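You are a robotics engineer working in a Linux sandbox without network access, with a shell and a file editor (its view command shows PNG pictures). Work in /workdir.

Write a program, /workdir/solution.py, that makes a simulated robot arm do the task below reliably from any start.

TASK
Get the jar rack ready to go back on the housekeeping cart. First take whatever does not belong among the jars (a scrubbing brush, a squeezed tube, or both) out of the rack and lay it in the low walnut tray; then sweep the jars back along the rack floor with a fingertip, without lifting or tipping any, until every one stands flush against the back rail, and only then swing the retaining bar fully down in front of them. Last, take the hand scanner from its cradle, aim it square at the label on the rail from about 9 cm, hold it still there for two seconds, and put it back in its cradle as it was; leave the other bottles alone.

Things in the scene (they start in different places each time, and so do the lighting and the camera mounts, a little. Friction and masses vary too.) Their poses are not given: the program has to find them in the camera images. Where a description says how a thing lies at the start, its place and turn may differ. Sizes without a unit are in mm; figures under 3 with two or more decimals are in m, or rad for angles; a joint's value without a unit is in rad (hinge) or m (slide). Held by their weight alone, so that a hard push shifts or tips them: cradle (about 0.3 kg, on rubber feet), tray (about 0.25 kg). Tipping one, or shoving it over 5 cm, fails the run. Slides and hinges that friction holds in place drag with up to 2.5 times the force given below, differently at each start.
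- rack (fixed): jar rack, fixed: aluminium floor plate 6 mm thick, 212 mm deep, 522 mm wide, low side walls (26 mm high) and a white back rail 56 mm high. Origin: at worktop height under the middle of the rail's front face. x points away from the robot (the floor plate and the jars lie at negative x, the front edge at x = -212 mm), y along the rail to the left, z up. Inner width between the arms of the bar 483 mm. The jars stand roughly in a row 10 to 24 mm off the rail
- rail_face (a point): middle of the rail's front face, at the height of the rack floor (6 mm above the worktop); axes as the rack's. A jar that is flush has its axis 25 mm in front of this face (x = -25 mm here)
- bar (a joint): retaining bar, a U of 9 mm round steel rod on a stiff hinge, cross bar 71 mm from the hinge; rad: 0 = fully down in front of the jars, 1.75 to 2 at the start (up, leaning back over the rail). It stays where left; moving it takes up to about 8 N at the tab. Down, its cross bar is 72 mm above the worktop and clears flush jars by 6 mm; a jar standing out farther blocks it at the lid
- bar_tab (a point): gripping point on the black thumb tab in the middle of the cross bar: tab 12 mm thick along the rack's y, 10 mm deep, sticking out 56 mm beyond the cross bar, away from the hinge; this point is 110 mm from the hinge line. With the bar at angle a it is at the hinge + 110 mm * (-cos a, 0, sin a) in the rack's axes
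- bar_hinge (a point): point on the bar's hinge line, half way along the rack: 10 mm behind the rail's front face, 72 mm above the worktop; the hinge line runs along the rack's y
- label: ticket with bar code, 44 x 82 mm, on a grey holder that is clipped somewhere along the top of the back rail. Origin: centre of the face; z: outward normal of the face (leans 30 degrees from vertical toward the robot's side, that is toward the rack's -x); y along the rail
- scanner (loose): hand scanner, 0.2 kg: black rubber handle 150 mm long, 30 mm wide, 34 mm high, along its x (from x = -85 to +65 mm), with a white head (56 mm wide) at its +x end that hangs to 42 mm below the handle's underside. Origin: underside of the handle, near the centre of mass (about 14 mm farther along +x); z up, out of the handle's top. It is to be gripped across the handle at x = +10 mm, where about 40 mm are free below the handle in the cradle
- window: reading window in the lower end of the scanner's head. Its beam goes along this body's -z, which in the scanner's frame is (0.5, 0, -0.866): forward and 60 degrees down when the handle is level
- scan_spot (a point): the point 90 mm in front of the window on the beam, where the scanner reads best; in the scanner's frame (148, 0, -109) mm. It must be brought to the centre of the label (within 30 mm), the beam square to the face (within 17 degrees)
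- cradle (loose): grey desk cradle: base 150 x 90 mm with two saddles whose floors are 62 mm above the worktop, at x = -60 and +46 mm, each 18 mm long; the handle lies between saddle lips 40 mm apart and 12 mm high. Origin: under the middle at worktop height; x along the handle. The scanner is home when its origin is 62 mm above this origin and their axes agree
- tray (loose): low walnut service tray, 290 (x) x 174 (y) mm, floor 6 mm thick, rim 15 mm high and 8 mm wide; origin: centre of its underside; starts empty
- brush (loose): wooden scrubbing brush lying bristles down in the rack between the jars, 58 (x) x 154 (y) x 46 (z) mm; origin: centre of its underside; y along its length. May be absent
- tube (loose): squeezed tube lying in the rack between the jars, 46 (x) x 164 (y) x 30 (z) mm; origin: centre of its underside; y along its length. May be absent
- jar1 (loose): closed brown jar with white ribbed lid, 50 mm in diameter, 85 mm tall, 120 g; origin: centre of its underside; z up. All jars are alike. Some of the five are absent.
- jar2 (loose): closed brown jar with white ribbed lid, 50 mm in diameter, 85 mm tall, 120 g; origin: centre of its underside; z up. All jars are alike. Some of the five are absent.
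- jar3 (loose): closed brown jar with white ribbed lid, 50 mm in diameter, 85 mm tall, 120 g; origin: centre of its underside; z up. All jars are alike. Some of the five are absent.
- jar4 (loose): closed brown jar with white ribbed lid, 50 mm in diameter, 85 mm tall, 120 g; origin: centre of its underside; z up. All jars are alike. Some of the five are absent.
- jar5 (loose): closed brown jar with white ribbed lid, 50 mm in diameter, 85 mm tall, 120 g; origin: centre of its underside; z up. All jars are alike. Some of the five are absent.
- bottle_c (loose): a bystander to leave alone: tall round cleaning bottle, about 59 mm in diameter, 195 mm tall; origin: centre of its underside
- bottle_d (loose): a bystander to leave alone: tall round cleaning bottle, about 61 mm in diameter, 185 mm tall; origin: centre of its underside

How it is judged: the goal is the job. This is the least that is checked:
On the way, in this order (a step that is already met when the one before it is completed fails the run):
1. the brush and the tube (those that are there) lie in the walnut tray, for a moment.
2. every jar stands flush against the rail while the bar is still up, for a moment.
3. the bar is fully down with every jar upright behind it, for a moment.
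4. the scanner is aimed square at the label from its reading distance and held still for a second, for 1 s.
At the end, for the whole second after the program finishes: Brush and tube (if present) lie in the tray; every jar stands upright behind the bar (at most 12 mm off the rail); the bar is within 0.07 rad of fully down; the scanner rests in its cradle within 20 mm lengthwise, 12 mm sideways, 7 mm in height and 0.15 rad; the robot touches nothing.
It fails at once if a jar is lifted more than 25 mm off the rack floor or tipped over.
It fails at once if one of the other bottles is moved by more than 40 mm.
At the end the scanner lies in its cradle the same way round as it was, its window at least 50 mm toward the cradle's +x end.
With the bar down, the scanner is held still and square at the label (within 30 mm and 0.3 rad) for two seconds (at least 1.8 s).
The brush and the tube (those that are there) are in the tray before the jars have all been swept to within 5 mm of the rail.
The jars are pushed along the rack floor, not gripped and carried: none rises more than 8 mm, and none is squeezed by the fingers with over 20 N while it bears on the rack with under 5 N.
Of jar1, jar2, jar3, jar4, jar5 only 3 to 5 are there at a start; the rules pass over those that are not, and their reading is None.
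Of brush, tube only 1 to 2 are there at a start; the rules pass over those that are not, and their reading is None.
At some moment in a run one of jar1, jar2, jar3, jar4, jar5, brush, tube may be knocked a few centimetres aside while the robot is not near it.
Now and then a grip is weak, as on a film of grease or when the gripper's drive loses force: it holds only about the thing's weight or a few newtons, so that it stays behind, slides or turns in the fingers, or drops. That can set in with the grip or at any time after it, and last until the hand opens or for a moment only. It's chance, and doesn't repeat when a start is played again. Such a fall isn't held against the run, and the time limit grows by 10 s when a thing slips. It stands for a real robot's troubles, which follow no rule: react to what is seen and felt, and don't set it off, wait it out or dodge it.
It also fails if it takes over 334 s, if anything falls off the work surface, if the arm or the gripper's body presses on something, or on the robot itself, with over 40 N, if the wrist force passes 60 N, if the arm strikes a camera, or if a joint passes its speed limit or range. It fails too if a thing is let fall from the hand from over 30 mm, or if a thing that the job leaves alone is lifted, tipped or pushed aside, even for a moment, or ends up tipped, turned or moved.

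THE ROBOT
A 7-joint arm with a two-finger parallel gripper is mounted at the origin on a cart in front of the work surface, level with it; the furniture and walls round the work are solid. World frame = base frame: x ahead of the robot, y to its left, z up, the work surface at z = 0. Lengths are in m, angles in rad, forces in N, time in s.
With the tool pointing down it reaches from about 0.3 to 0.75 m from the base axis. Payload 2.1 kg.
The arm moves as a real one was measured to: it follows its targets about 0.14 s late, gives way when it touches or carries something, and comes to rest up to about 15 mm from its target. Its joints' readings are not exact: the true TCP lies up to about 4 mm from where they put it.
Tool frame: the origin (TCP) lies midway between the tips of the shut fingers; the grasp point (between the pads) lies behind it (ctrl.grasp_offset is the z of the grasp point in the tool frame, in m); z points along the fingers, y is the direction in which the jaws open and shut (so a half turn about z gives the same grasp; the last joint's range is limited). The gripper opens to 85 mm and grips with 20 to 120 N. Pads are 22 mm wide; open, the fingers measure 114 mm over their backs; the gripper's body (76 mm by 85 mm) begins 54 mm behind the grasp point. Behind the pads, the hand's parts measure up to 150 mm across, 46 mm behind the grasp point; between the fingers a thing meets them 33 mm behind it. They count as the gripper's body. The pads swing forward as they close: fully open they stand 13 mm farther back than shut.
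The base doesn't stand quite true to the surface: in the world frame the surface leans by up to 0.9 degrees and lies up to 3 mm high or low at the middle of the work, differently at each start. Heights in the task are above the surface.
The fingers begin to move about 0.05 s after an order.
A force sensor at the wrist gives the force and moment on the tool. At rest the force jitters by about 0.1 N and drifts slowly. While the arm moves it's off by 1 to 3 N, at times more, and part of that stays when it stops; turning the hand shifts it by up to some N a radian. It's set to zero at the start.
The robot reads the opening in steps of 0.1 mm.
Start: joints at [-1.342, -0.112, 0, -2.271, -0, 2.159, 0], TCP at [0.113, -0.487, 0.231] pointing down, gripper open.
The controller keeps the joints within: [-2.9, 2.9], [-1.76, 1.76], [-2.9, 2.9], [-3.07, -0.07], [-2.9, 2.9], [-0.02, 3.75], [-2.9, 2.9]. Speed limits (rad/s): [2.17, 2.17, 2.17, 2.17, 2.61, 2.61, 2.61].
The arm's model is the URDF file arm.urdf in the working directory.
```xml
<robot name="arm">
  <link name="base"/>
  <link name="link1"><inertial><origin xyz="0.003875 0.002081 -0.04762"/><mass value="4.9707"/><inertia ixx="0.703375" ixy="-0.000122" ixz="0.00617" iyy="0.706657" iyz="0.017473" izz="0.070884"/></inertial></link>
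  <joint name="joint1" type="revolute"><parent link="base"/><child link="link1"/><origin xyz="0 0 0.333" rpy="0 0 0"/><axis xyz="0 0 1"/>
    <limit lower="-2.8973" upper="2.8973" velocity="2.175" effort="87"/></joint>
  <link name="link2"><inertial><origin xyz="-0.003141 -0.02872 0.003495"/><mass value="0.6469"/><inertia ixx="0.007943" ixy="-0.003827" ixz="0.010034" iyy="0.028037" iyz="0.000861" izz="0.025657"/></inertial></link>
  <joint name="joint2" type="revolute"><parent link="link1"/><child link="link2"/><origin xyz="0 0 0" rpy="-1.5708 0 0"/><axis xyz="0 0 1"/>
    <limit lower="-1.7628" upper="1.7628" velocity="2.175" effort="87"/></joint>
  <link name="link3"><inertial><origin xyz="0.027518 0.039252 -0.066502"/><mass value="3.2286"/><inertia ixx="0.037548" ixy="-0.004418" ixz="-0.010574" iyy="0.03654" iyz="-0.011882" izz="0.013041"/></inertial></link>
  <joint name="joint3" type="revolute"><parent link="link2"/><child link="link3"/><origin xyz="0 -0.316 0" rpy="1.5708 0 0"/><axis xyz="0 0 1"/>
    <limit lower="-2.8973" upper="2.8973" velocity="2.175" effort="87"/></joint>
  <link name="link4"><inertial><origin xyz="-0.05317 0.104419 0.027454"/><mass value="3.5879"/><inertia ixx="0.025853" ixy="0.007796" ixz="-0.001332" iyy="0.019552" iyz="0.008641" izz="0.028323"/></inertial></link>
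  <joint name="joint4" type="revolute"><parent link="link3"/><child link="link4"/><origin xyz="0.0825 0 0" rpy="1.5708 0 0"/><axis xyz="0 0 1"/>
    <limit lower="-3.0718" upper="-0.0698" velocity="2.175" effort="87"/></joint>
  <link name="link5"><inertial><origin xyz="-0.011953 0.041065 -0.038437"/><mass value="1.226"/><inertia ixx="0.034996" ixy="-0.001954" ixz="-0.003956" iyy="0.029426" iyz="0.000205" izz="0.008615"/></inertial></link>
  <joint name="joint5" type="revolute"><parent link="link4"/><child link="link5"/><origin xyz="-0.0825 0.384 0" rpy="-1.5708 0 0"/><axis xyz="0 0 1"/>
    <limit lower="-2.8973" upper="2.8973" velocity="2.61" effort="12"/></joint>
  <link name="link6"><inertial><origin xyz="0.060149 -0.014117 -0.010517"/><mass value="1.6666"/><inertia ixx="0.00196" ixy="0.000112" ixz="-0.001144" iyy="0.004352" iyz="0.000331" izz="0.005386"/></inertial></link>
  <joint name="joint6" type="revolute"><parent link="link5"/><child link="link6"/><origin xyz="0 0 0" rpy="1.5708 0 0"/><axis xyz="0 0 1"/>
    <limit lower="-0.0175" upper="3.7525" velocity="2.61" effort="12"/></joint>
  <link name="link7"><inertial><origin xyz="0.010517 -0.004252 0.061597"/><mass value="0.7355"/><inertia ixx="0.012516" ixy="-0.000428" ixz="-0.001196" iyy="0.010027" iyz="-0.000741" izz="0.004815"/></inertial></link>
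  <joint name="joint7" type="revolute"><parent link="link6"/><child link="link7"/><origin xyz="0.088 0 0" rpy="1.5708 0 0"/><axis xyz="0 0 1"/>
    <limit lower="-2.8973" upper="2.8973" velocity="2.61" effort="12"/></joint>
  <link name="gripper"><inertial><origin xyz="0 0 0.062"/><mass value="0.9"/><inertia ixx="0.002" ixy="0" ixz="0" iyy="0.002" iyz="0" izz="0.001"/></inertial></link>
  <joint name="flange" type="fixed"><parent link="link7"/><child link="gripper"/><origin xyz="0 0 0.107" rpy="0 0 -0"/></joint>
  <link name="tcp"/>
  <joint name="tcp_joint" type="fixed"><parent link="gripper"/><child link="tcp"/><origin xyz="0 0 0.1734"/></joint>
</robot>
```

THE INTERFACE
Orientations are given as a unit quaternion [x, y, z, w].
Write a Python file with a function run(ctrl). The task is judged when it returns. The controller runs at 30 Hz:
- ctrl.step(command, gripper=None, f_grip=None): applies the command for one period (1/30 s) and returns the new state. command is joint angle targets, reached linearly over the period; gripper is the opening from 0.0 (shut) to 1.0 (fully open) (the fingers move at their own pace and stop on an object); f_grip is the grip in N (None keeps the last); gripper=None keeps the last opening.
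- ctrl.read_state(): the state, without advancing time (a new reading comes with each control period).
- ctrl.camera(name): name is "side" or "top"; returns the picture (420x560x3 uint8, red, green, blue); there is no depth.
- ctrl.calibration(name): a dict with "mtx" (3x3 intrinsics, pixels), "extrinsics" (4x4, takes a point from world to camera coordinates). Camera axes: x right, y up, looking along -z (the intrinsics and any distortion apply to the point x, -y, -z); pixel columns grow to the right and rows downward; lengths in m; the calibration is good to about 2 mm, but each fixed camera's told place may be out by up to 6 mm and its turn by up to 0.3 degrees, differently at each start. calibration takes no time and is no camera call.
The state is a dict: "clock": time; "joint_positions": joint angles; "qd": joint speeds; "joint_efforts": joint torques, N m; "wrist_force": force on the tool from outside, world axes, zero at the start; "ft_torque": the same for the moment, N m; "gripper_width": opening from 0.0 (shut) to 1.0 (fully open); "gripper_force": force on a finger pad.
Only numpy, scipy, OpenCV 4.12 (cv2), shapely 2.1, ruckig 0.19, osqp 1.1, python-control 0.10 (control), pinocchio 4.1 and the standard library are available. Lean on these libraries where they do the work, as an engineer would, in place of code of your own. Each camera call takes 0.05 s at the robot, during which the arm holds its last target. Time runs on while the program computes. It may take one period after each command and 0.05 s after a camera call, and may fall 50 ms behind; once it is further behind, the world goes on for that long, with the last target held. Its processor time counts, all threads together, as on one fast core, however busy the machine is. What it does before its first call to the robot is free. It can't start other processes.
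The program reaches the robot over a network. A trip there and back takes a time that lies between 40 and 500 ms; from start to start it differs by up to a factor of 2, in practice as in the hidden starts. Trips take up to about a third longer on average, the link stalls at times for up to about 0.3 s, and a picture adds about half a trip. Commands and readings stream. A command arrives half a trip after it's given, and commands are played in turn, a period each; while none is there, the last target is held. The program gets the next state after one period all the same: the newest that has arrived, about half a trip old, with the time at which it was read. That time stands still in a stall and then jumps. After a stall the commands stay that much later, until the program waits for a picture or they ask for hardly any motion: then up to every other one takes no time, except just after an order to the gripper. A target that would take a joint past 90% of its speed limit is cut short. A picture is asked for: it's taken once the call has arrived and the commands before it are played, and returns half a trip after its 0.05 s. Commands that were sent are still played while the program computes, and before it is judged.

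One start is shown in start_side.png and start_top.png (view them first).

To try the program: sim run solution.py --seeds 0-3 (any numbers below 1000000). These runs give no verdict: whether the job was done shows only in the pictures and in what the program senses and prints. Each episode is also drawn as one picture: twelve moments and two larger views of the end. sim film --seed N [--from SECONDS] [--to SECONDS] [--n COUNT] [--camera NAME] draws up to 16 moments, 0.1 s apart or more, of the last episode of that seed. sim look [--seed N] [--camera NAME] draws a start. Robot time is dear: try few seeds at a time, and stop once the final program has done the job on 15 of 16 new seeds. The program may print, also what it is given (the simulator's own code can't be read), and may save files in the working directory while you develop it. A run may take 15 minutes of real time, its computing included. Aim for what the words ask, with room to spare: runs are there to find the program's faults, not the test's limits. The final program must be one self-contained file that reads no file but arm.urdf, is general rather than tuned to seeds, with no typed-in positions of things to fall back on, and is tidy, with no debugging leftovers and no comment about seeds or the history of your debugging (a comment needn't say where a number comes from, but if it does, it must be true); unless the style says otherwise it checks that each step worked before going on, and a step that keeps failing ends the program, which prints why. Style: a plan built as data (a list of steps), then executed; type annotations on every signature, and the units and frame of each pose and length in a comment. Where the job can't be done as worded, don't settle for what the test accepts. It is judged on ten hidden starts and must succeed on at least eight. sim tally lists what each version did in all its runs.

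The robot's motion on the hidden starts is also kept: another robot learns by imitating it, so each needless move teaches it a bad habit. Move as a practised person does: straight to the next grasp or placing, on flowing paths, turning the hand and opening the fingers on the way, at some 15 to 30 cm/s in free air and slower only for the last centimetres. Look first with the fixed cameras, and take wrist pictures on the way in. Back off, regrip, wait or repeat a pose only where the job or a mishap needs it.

View /workdir/start_side.png

View /workdir/start_top.png

```bash
cd /workdir; ls -la; sim --help; nproc; python -V; which python python3
```

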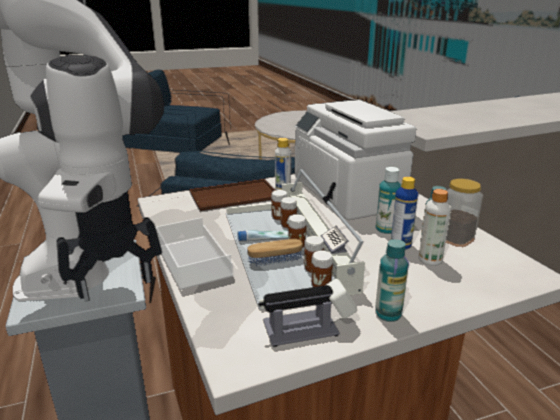

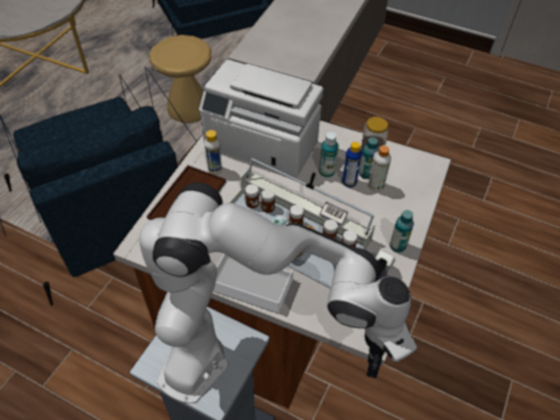

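```text
total 724
drwxr-xr-x  3 agent agent   4096 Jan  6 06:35 .
drwxr-xr-x 23 root  root    4096 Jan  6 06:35 ..
-rw-r--r--  1 agent agent   3563 Jan  1  1970 arm.urdf
drwxr-xr-x  2 agent agent   4096 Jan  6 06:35 pics
-rw-r--r--  1 agent agent 381422 Jan  1  1970 start_side.png
-rw-r--r--  1 agent agent 337061 Jan  1  1970 start_top.png
usage: sim [-h] {run,look,film,tally} ...

positional arguments:
  {run,look,film,tally}

options:
  -h, --help            show this help message and exit
4
Python 3.13.15
/bin/python
/bin/python3
```

```bash
cd /workdir; sim run --help; sim look --help; sim film --help; sim tally --help; ls pics; python -c "import cv2,pinocchio,ruckig,scipy;print(cv2.__version__, scipy.__version__)"; pip list 2>/dev/null
```

```bash
cd /workdir; python -c "
import cv2
for n in ['side','top']:
    im=cv2.imread(f'start_{n}.png');print(im.shape)
    c=im[90:380,130:520] if n=='side' else im[90:350,120:460]
    cv2.imwrite(f'/tmp/{n}.png',cv2.resize(c,None,fx=4,fy=4,interpolation=cv2.INTER_CUBIC))
"
```

```text
usage: sim run [-h] [--seeds SEEDS] [--film] program

positional arguments:
  program

options:
  -h, --help     show this help message and exit
  --seeds SEEDS
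  --film
usage: sim look [-h] [--seed SEED] [--camera CAMERA]

options:
  -h, --help       show this help message and exit
  --seed SEED
  --camera CAMERA
usage: sim film [-h] [--seed SEED] [--from START] [--to STOP] [--n N]
                [--camera CAMERA]

options:
  -h, --help       show this help message and exit
  --seed SEED
  --from START
  --to STOP
  --n N
  --camera CAMERA
usage: sim tally [-h] [program]

positional arguments:
  program

options:
  -h, --help  show this help message and exit
4.12.0 1.16.1
```

```text
(420, 560, 3)
(420, 560, 3)
```

View /tmp/side.png

View /tmp/top.png

```bash
cd /workdir; time sim look --seed 1; sim look --seed 2 --camera top; ls pics
```

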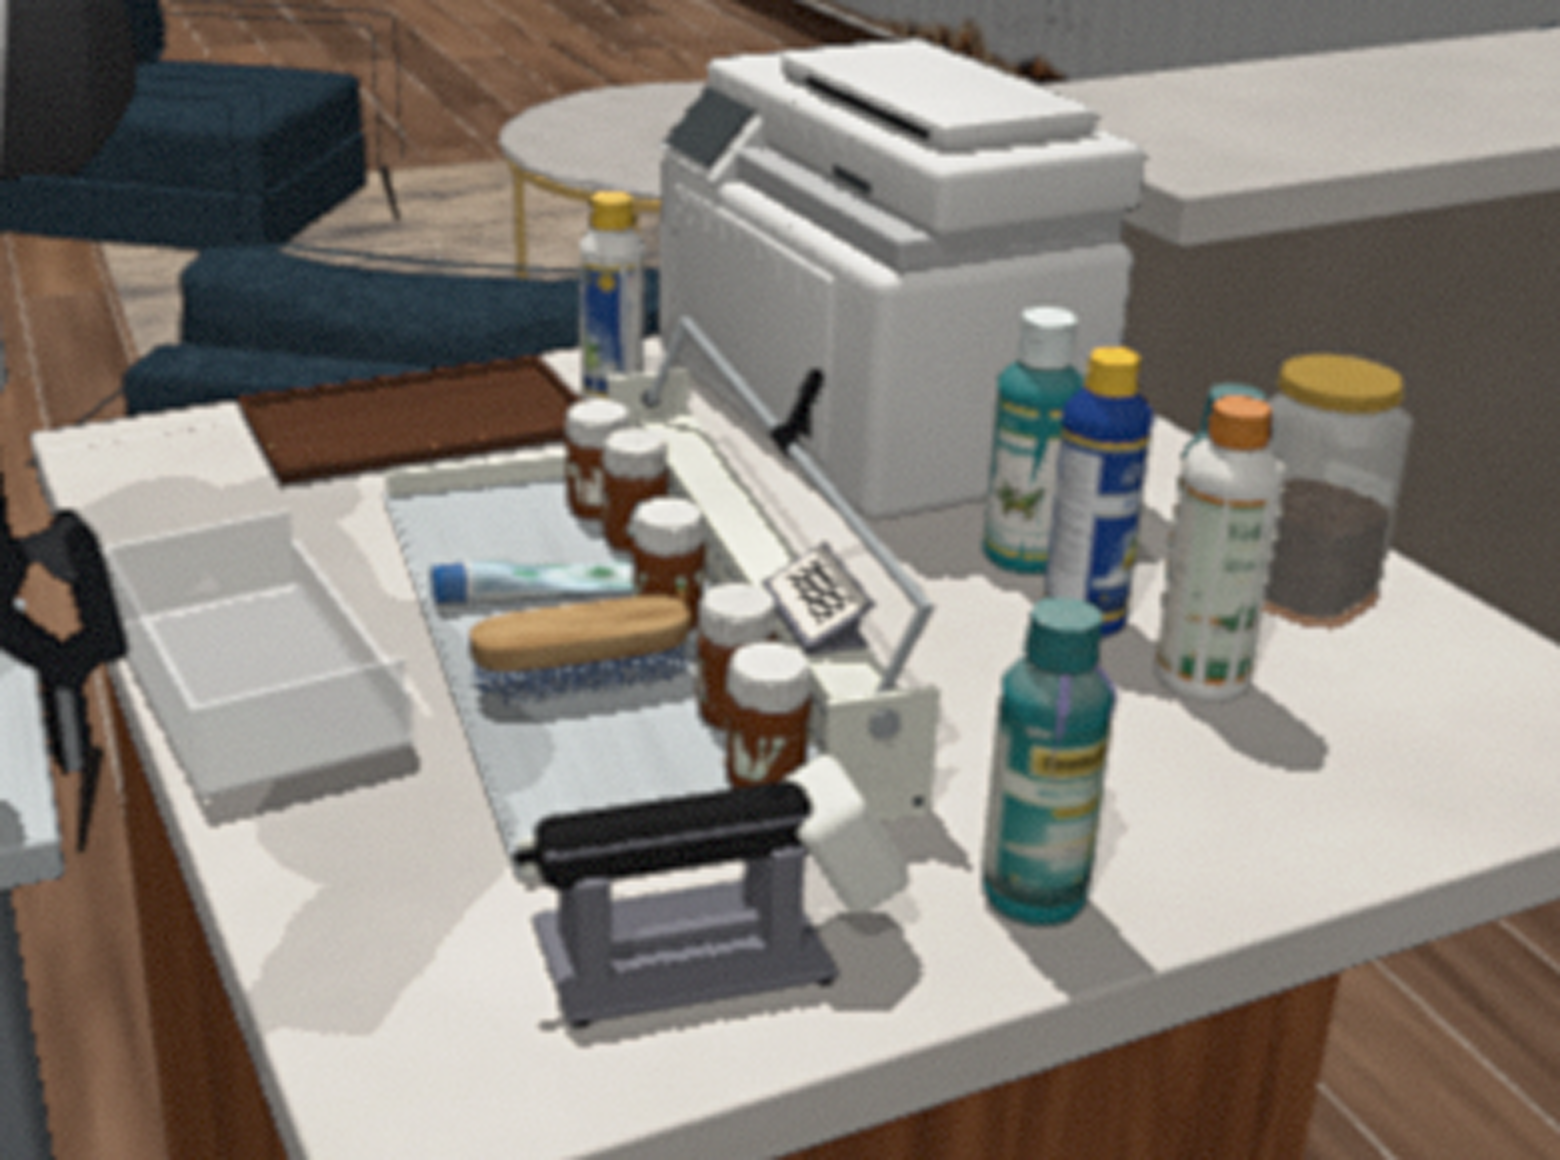

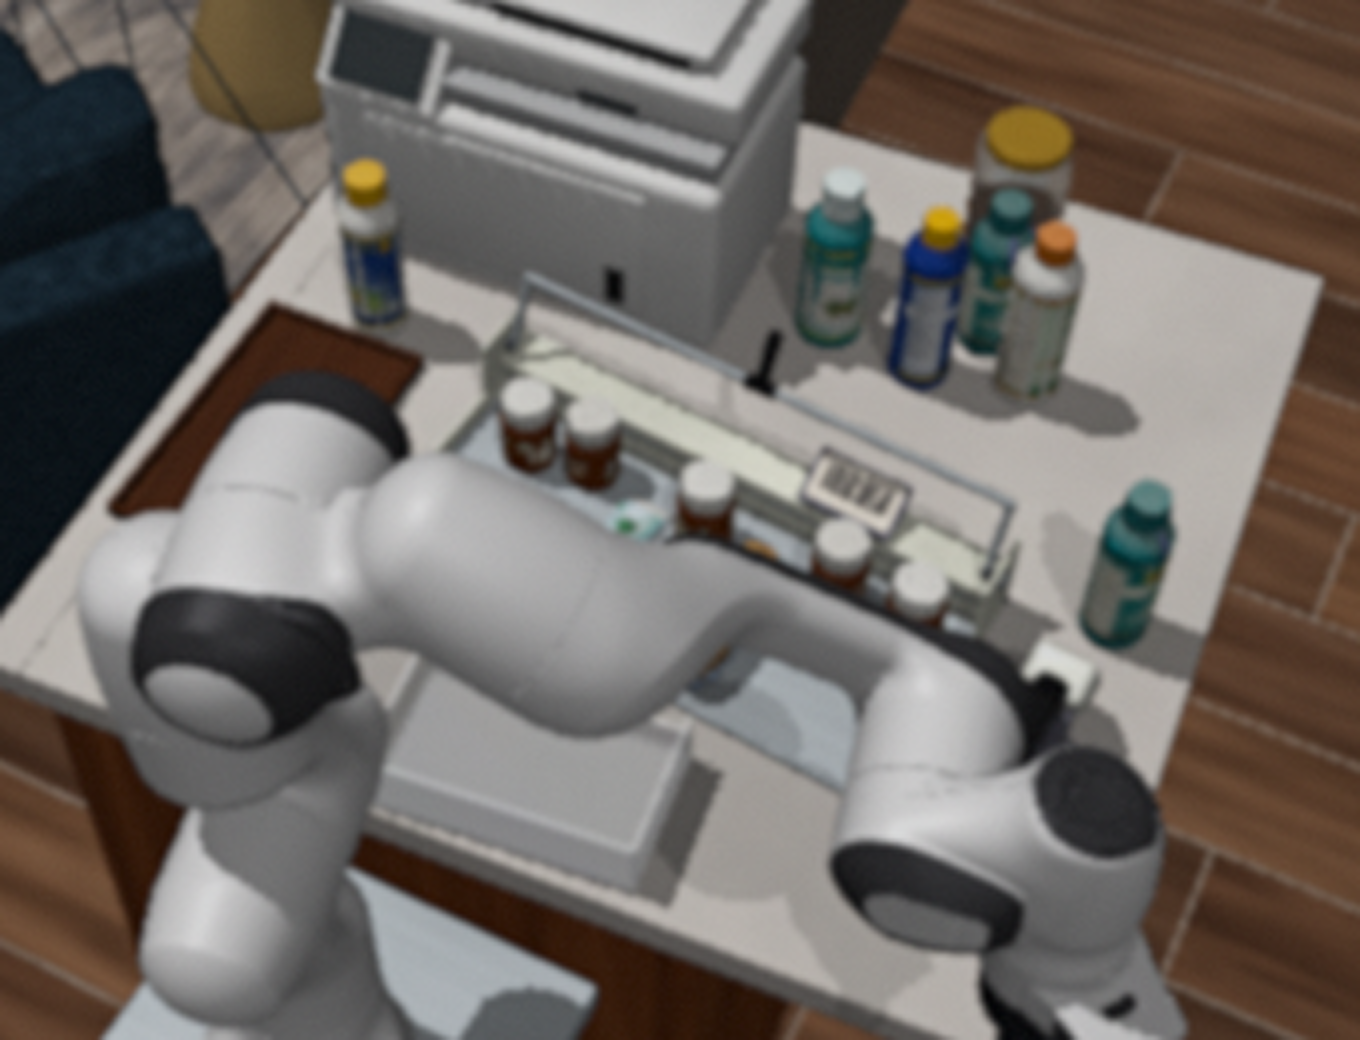

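```text
picture: /workdir/pics/look_1.png
picture: /workdir/pics/look_2.png
look_1.png
look_2.png

real	0m3.887s
user	0m0.014s
sys	0m0.010s
```

View /workdir/pics/look_1.png

View /workdir/pics/look_2.png

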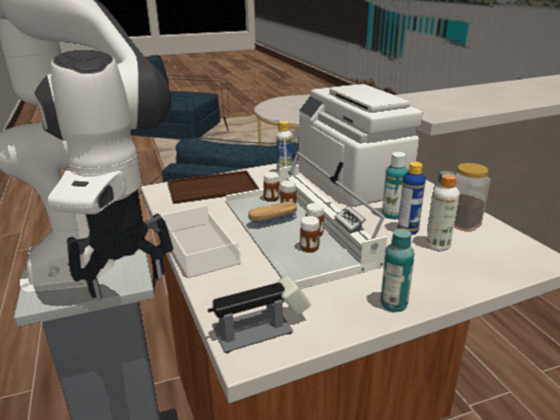

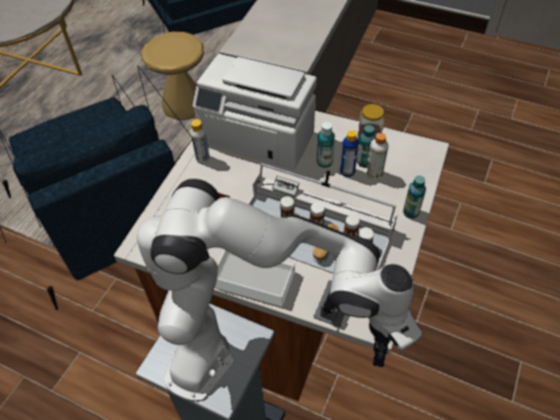

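```bash
cd /workdir; mkdir -p /tmp/looks; for s in $(seq 0 23); do for c in side top; do sim look --seed $s --camera $c >/dev/null; cp pics/look_$s.png /tmp/looks/${c}_$s.png; done; done; python -c "
import cv2,numpy as np
for n in ['side','top']:
  for k in range(2):
    ims=[cv2.imread(f'/tmp/looks/{n}_{s}.png') for s in range(12*k,12*k+12)]
    ims=[i[100:380,120:520] if n=='side' else i[80:360,90:490] for i in ims]
    m=np.vstack([np.hstack(ims[r*4:r*4+4]) for r in range(3)])
    cv2.imwrite(f'/tmp/m_{n}{k}.png',cv2.resize(m,None,fx=1.25,fy=1.25,interpolation=cv2.INTER_CUBIC))
"; rm pics/look_*
```

```text
cp: cannot stat 'pics/look_0.png': No such file or directory
cp: cannot stat 'pics/look_0.png': No such file or directory
[ WARN:0@0.007] global loadsave.cpp:275 findDecoder imread_('/tmp/looks/side_0.png'): can't open/read file: check file path/integrity
Traceback (most recent call last):
  File "<string>", line 6, in <module>
    ims=[i[100:380,120:520] if n=='side' else i[80:360,90:490] for i in ims]
         ~^^^^^^^^^^^^^^^^^
TypeError: 'NoneType' object is not subscriptable
```

```bash
cd /workdir; sim look --seed 0; ls pics; ls /tmp/looks | wc -l; sim look --seed 24 --camera top
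```

```text
picture: /workdir/pics/look_51.png
look_51.png
46
picture: /workdir/pics/look_52.png
```

```bash
cd /workdir; rm /tmp/looks/*; for s in $(seq 0 23); do for c in side top; do f=$(sim look --seed $s --camera $c | sed 's/picture: //'); mv $f /tmp/looks/${c}_$s.png; done; done; python -c "
import cv2,numpy as np
for n in ['side','top']:
  for k in range(2):
    ims=[cv2.imread(f'/tmp/looks/{n}_{s}.png') for s in range(12*k,12*k+12)]
    ims=[i[100:380,120:520] if n=='side' else i[80:360,90:490] for i in ims]
    m=np.vstack([np.hstack(ims[r*4:r*4+4]) for r in range(3)])
    cv2.imwrite(f'/tmp/m_{n}{k}.png',cv2.resize(m,None,fx=1.25,fy=1.25,interpolation=cv2.INTER_CUBIC))
"; rm pics/look_*
```

View /tmp/m_side0.png

View /tmp/m_side1.png

View /tmp/m_top0.png

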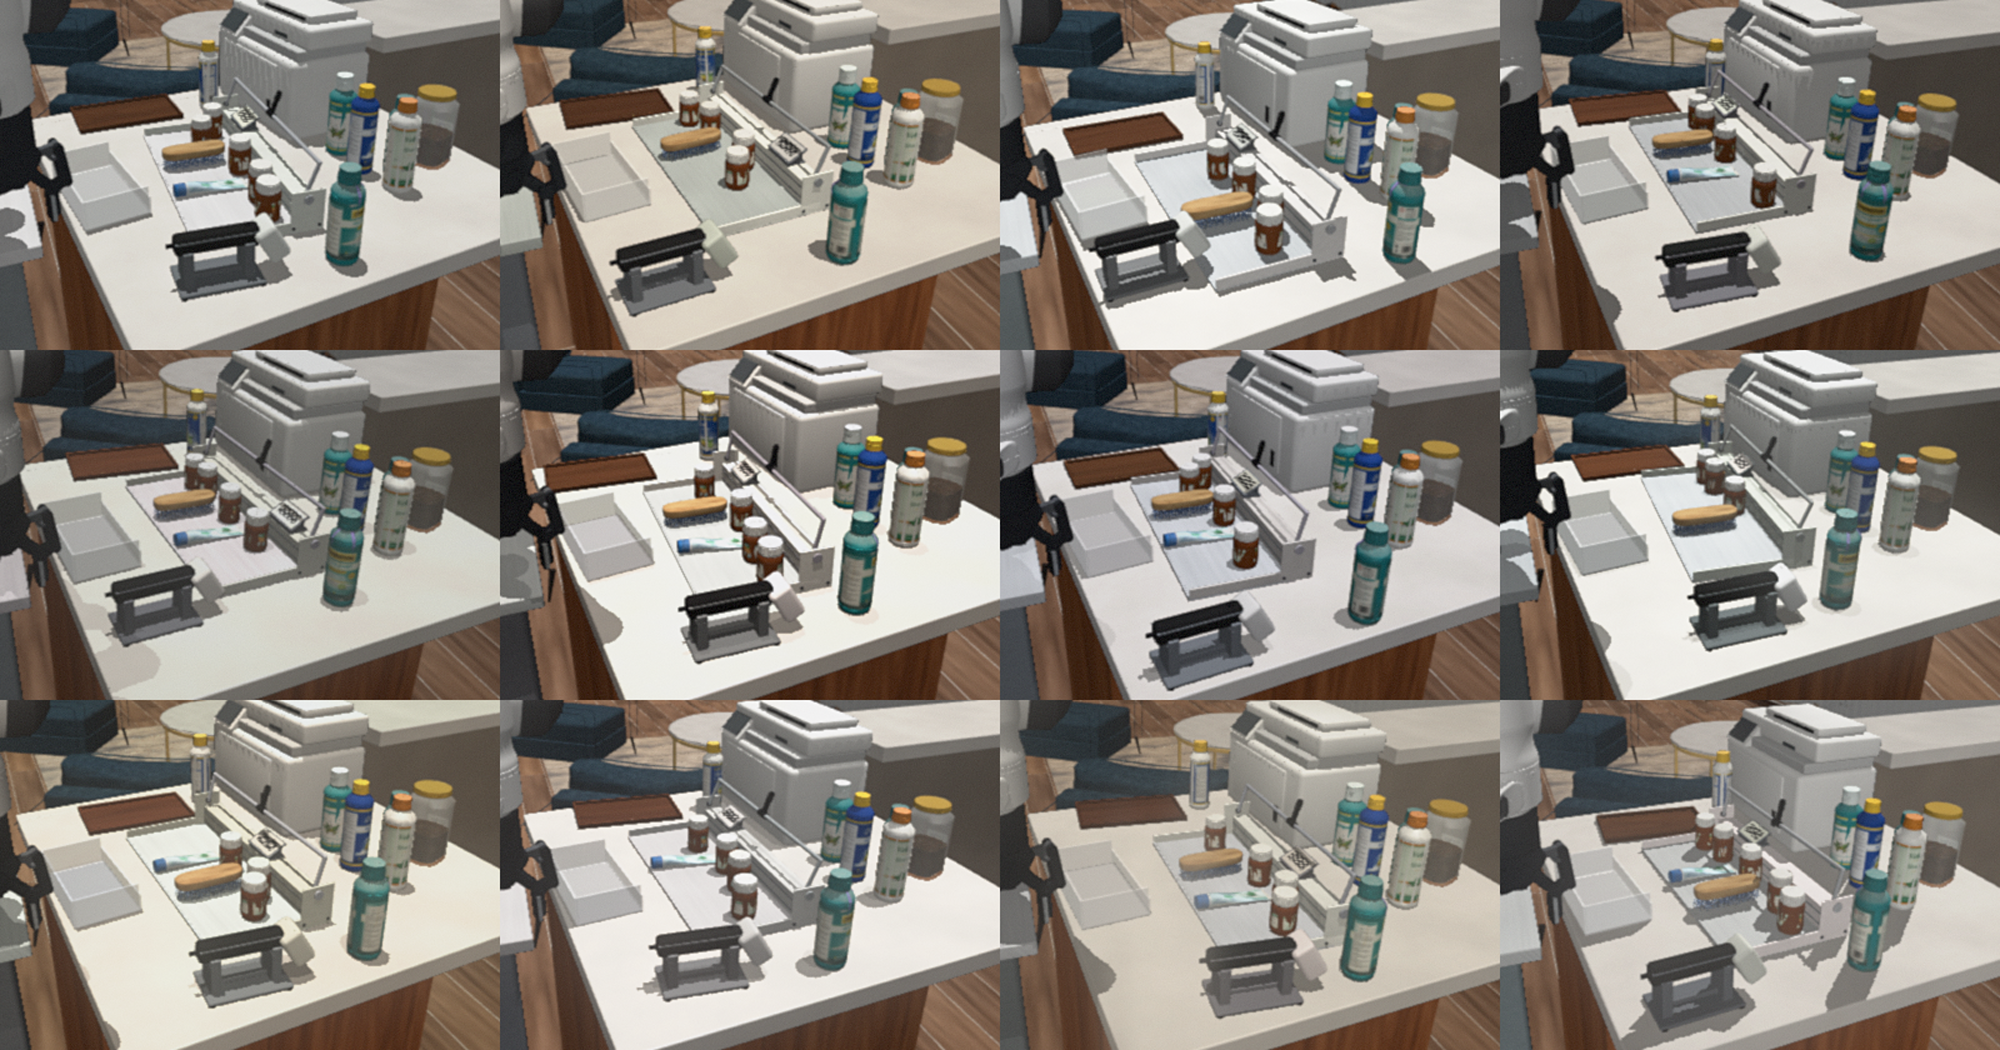

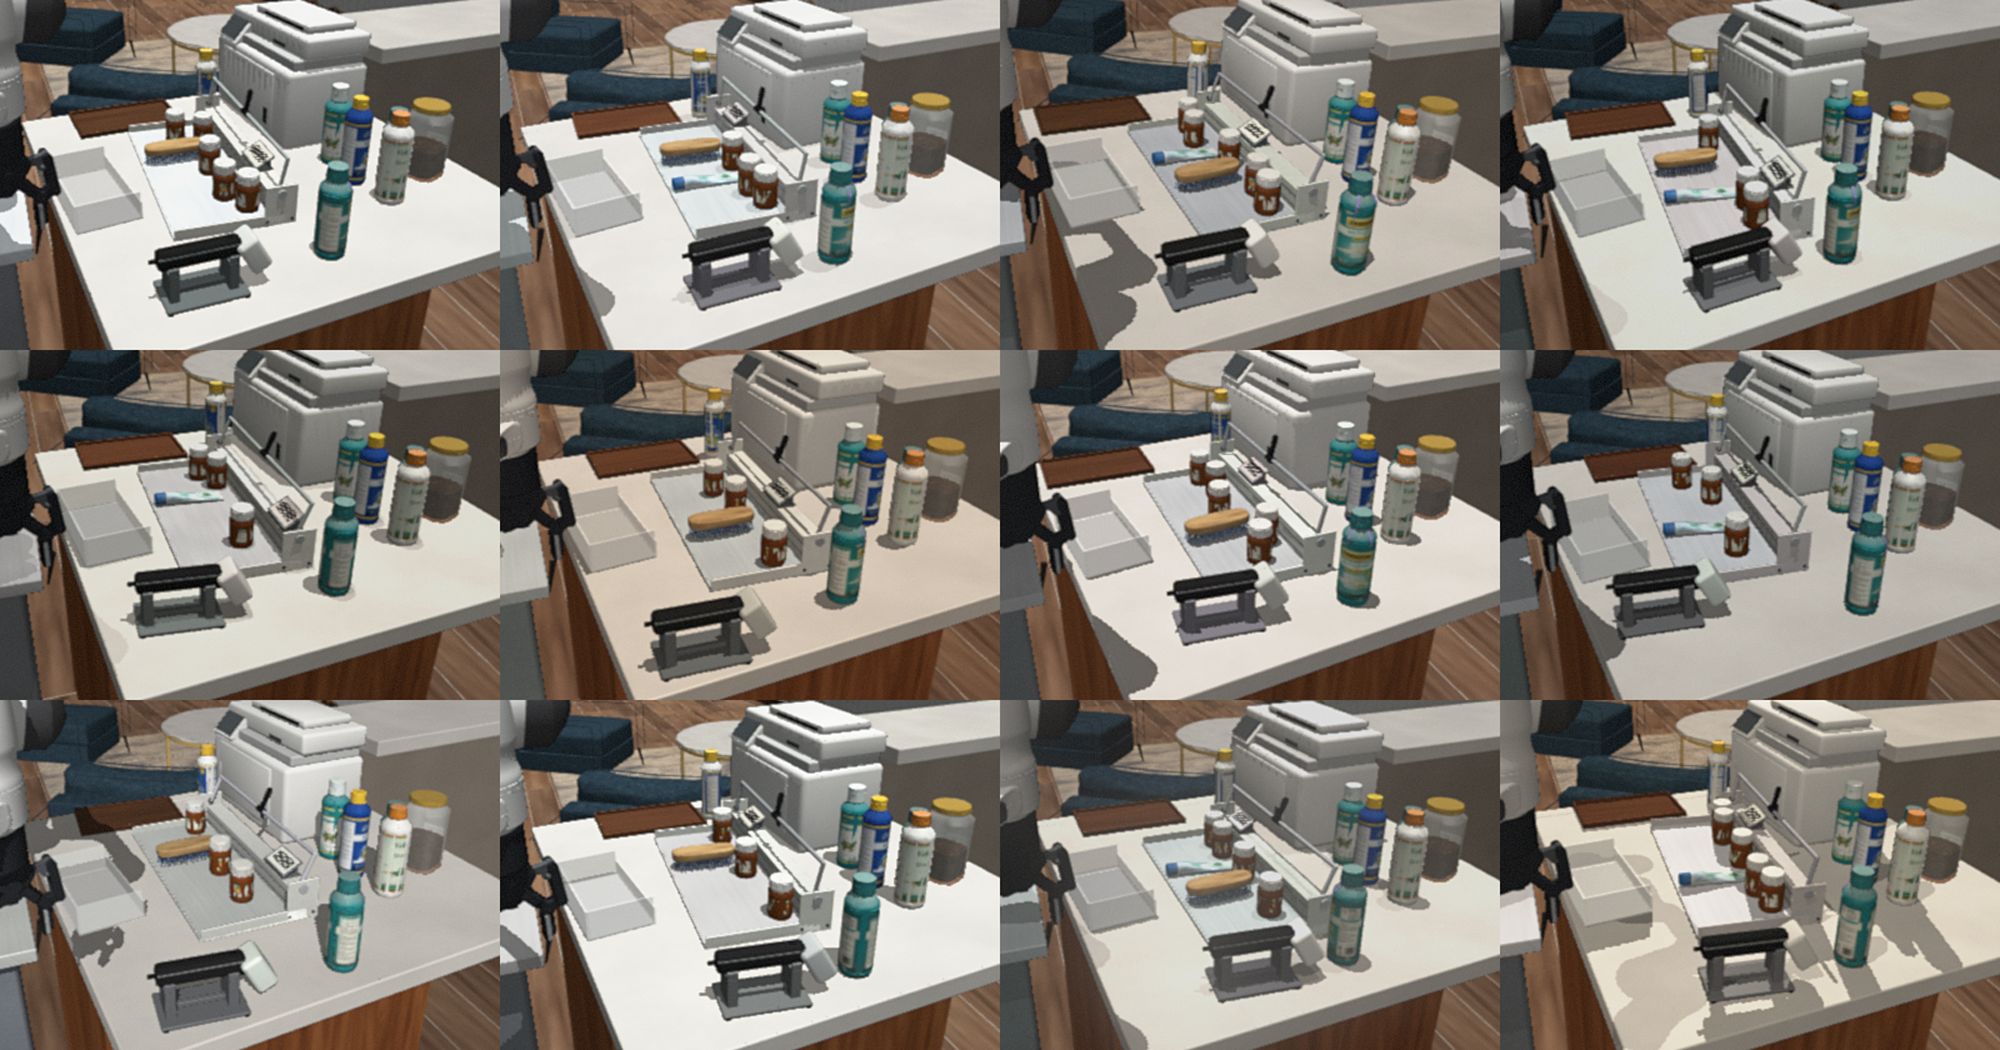

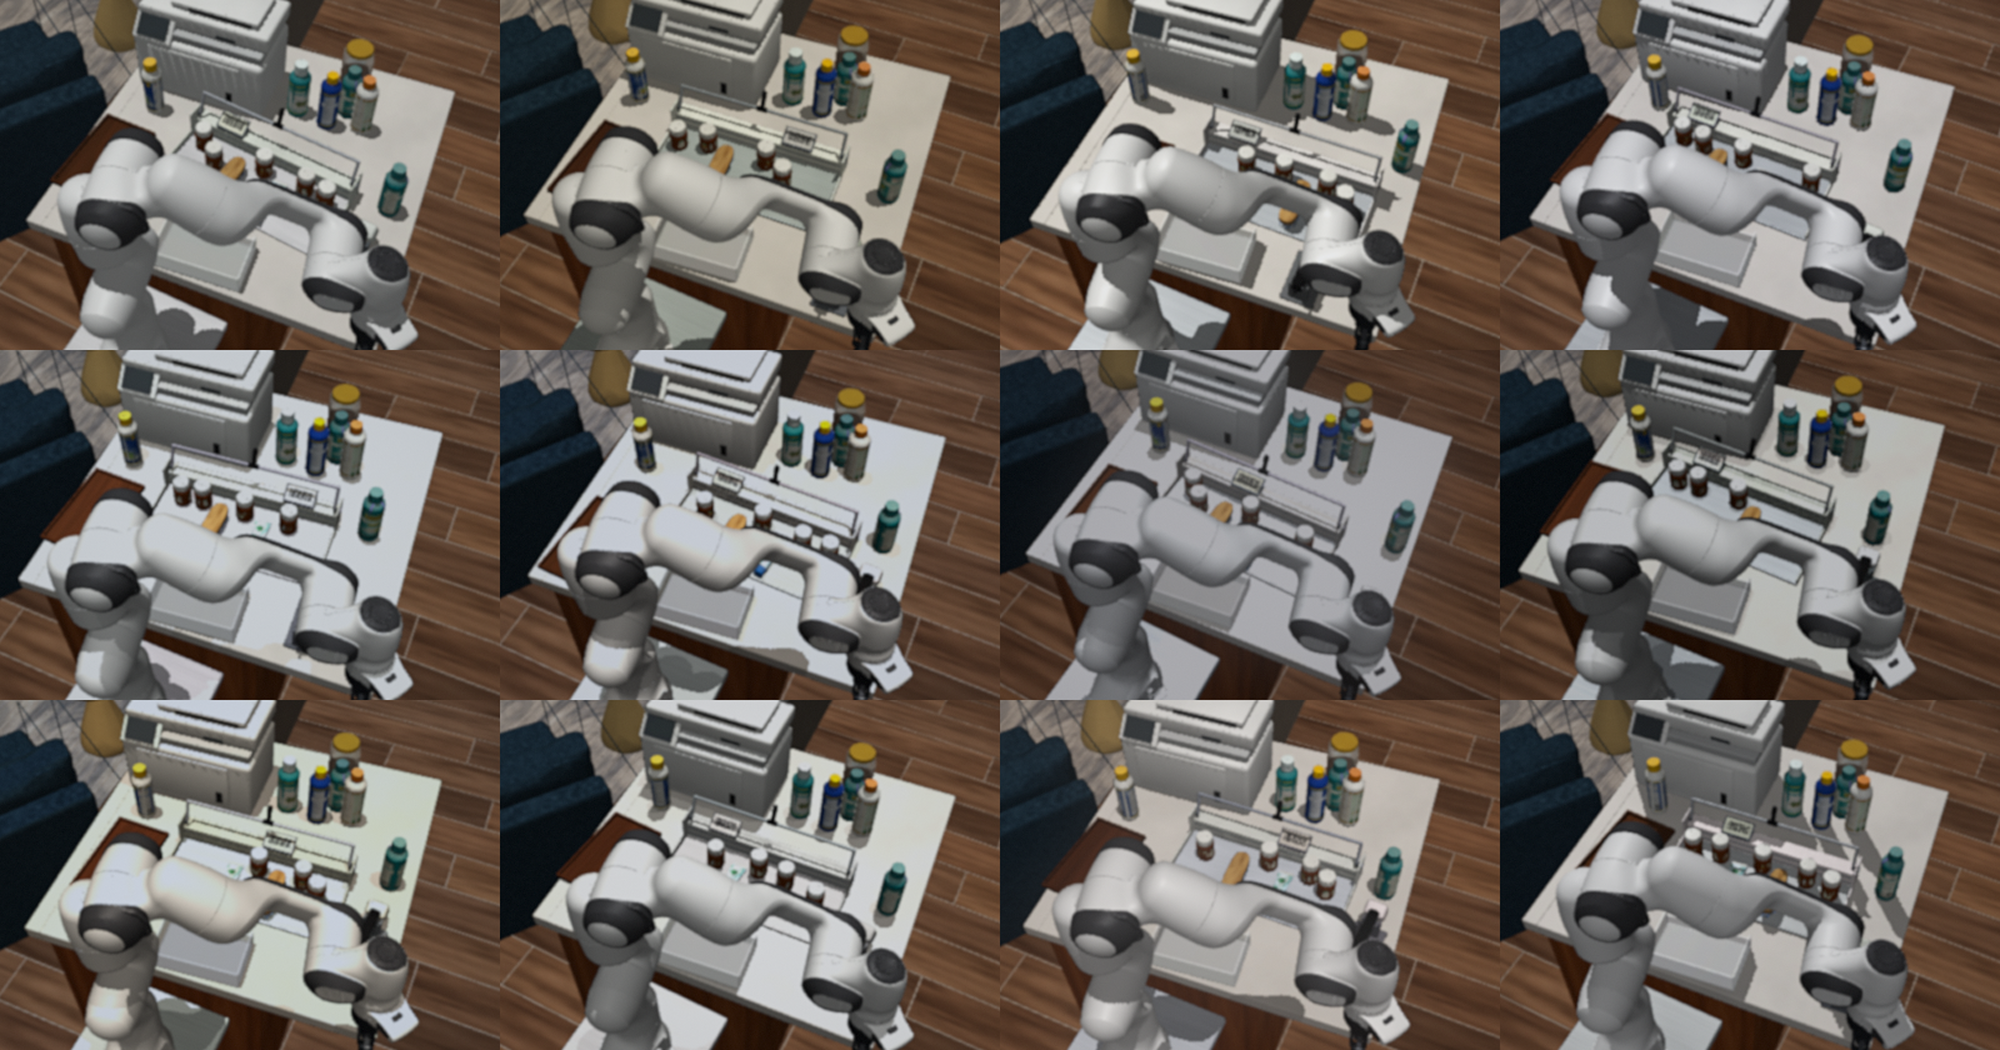

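```bash
mkdir -p /workdir/dev/data; cd /workdir; cat > dev/probe0.py <<'E'
import numpy as np, pickle, time, os
def run(ctrl):
    np.set_printoptions(precision=4,suppress=True)
    s=ctrl.read_state(); print(s, ctrl.grasp_offset, [a for a in dir(ctrl) if not a.startswith('_')])
    d={}
    for n in ('side','top'):
        c=ctrl.calibration(n); print(n,c); print(np.linalg.inv(c['extrinsics']))
        d[n]=(c,ctrl.camera(n)); print(ctrl.read_state()['clock'])
    print(os.getcwd())
    pickle.dump(d,open('dev/data/p0.pkl','wb'))
E
sim run dev/probe0.py --seeds 0; ls dev/data pics
```

```text
seed 0: ran (1.61 s)
  peaks (forces smoothed over 0.04 s; joint_speed as a share of its limit): {'wrist_N': 0.04, 'joint_speed': 0.0}
  printed:
    {'clock': 0.0, 'joint_positions': array([-1.342 , -0.1122,  0.    , -2.2711, -0.    ,  2.1591,  0.    ]), 'qd': array([-0.0025, -0.0015, -0.0019, -0.0004,  0.0012,  0.0039,  0.0004]), 'joint_efforts': array([ -0.0678, -25.9487,  -0.1504,  22.5486,   0.5797,   2.4944,
            -0.0046]), 'wrist_force': array([0., 0., 0.]), 'ft_torque': array([-0.0016, -0.001 , -0.0024]), 'gripper_force': 0.0, 'gripper_width': 1.0003747072599531} -0.0187 ['MotionError', 'calibration', 'camera', 'grasp_offset', 'read_state', 'step']
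    side {'mtx': array([[478.5529,   0.    , 281.7009],
           [  0.    , 478.5529, 207.4638],
           [  0.    ,   0.    ,   1.    ]]), 'extrinsics': array([[ 0.9354, -0.3528, -0.0249, -0.4974],
           [ 0.1667,  0.3777,  0.9108, -0.1733],
           [-0.3119, -0.8561,  0.4121, -1.2168],
           [ 0.    ,  0.    ,  0.    ,  1.    ]])}
    [[ 0.9354  0.1667 -0.3119  0.1146]
     [-0.3528  0.3777 -0.8561 -1.1517]
     [-0.0249  0.9108  0.4121  0.647 ]
     [ 0.      0.      0.      1.    ]]
    0.1167
    top {'mtx': array([[558.0069,   0.    , 281.9219],
           [  0.    , 558.0069, 210.8418],
           [  0.    ,   0.    ,   1.    ]]), 'extrinsics': array([[ 0.4405, -0.8977, -0.0043, -0.2452],
           [ 0.7019,  0.3414,  0.6251, -0.4451],
           [-0.5597, -0.2784,  0.7805, -1.679 ],
           [ 0.    ,  0.    ,  0.    ,  1.    ]])}
    [[ 0.4405  0.7019 -0.5597 -0.5193]
     [-0.8977  0.3414 -0.2784 -0.5356]
     [-0.0043  0.6251  0.7805  1.5877]
     [ 0.      0.      0.      1.    ]]
    0.2667
    /workdir
1 run
dev/data:
p0.pkl

pics:
```

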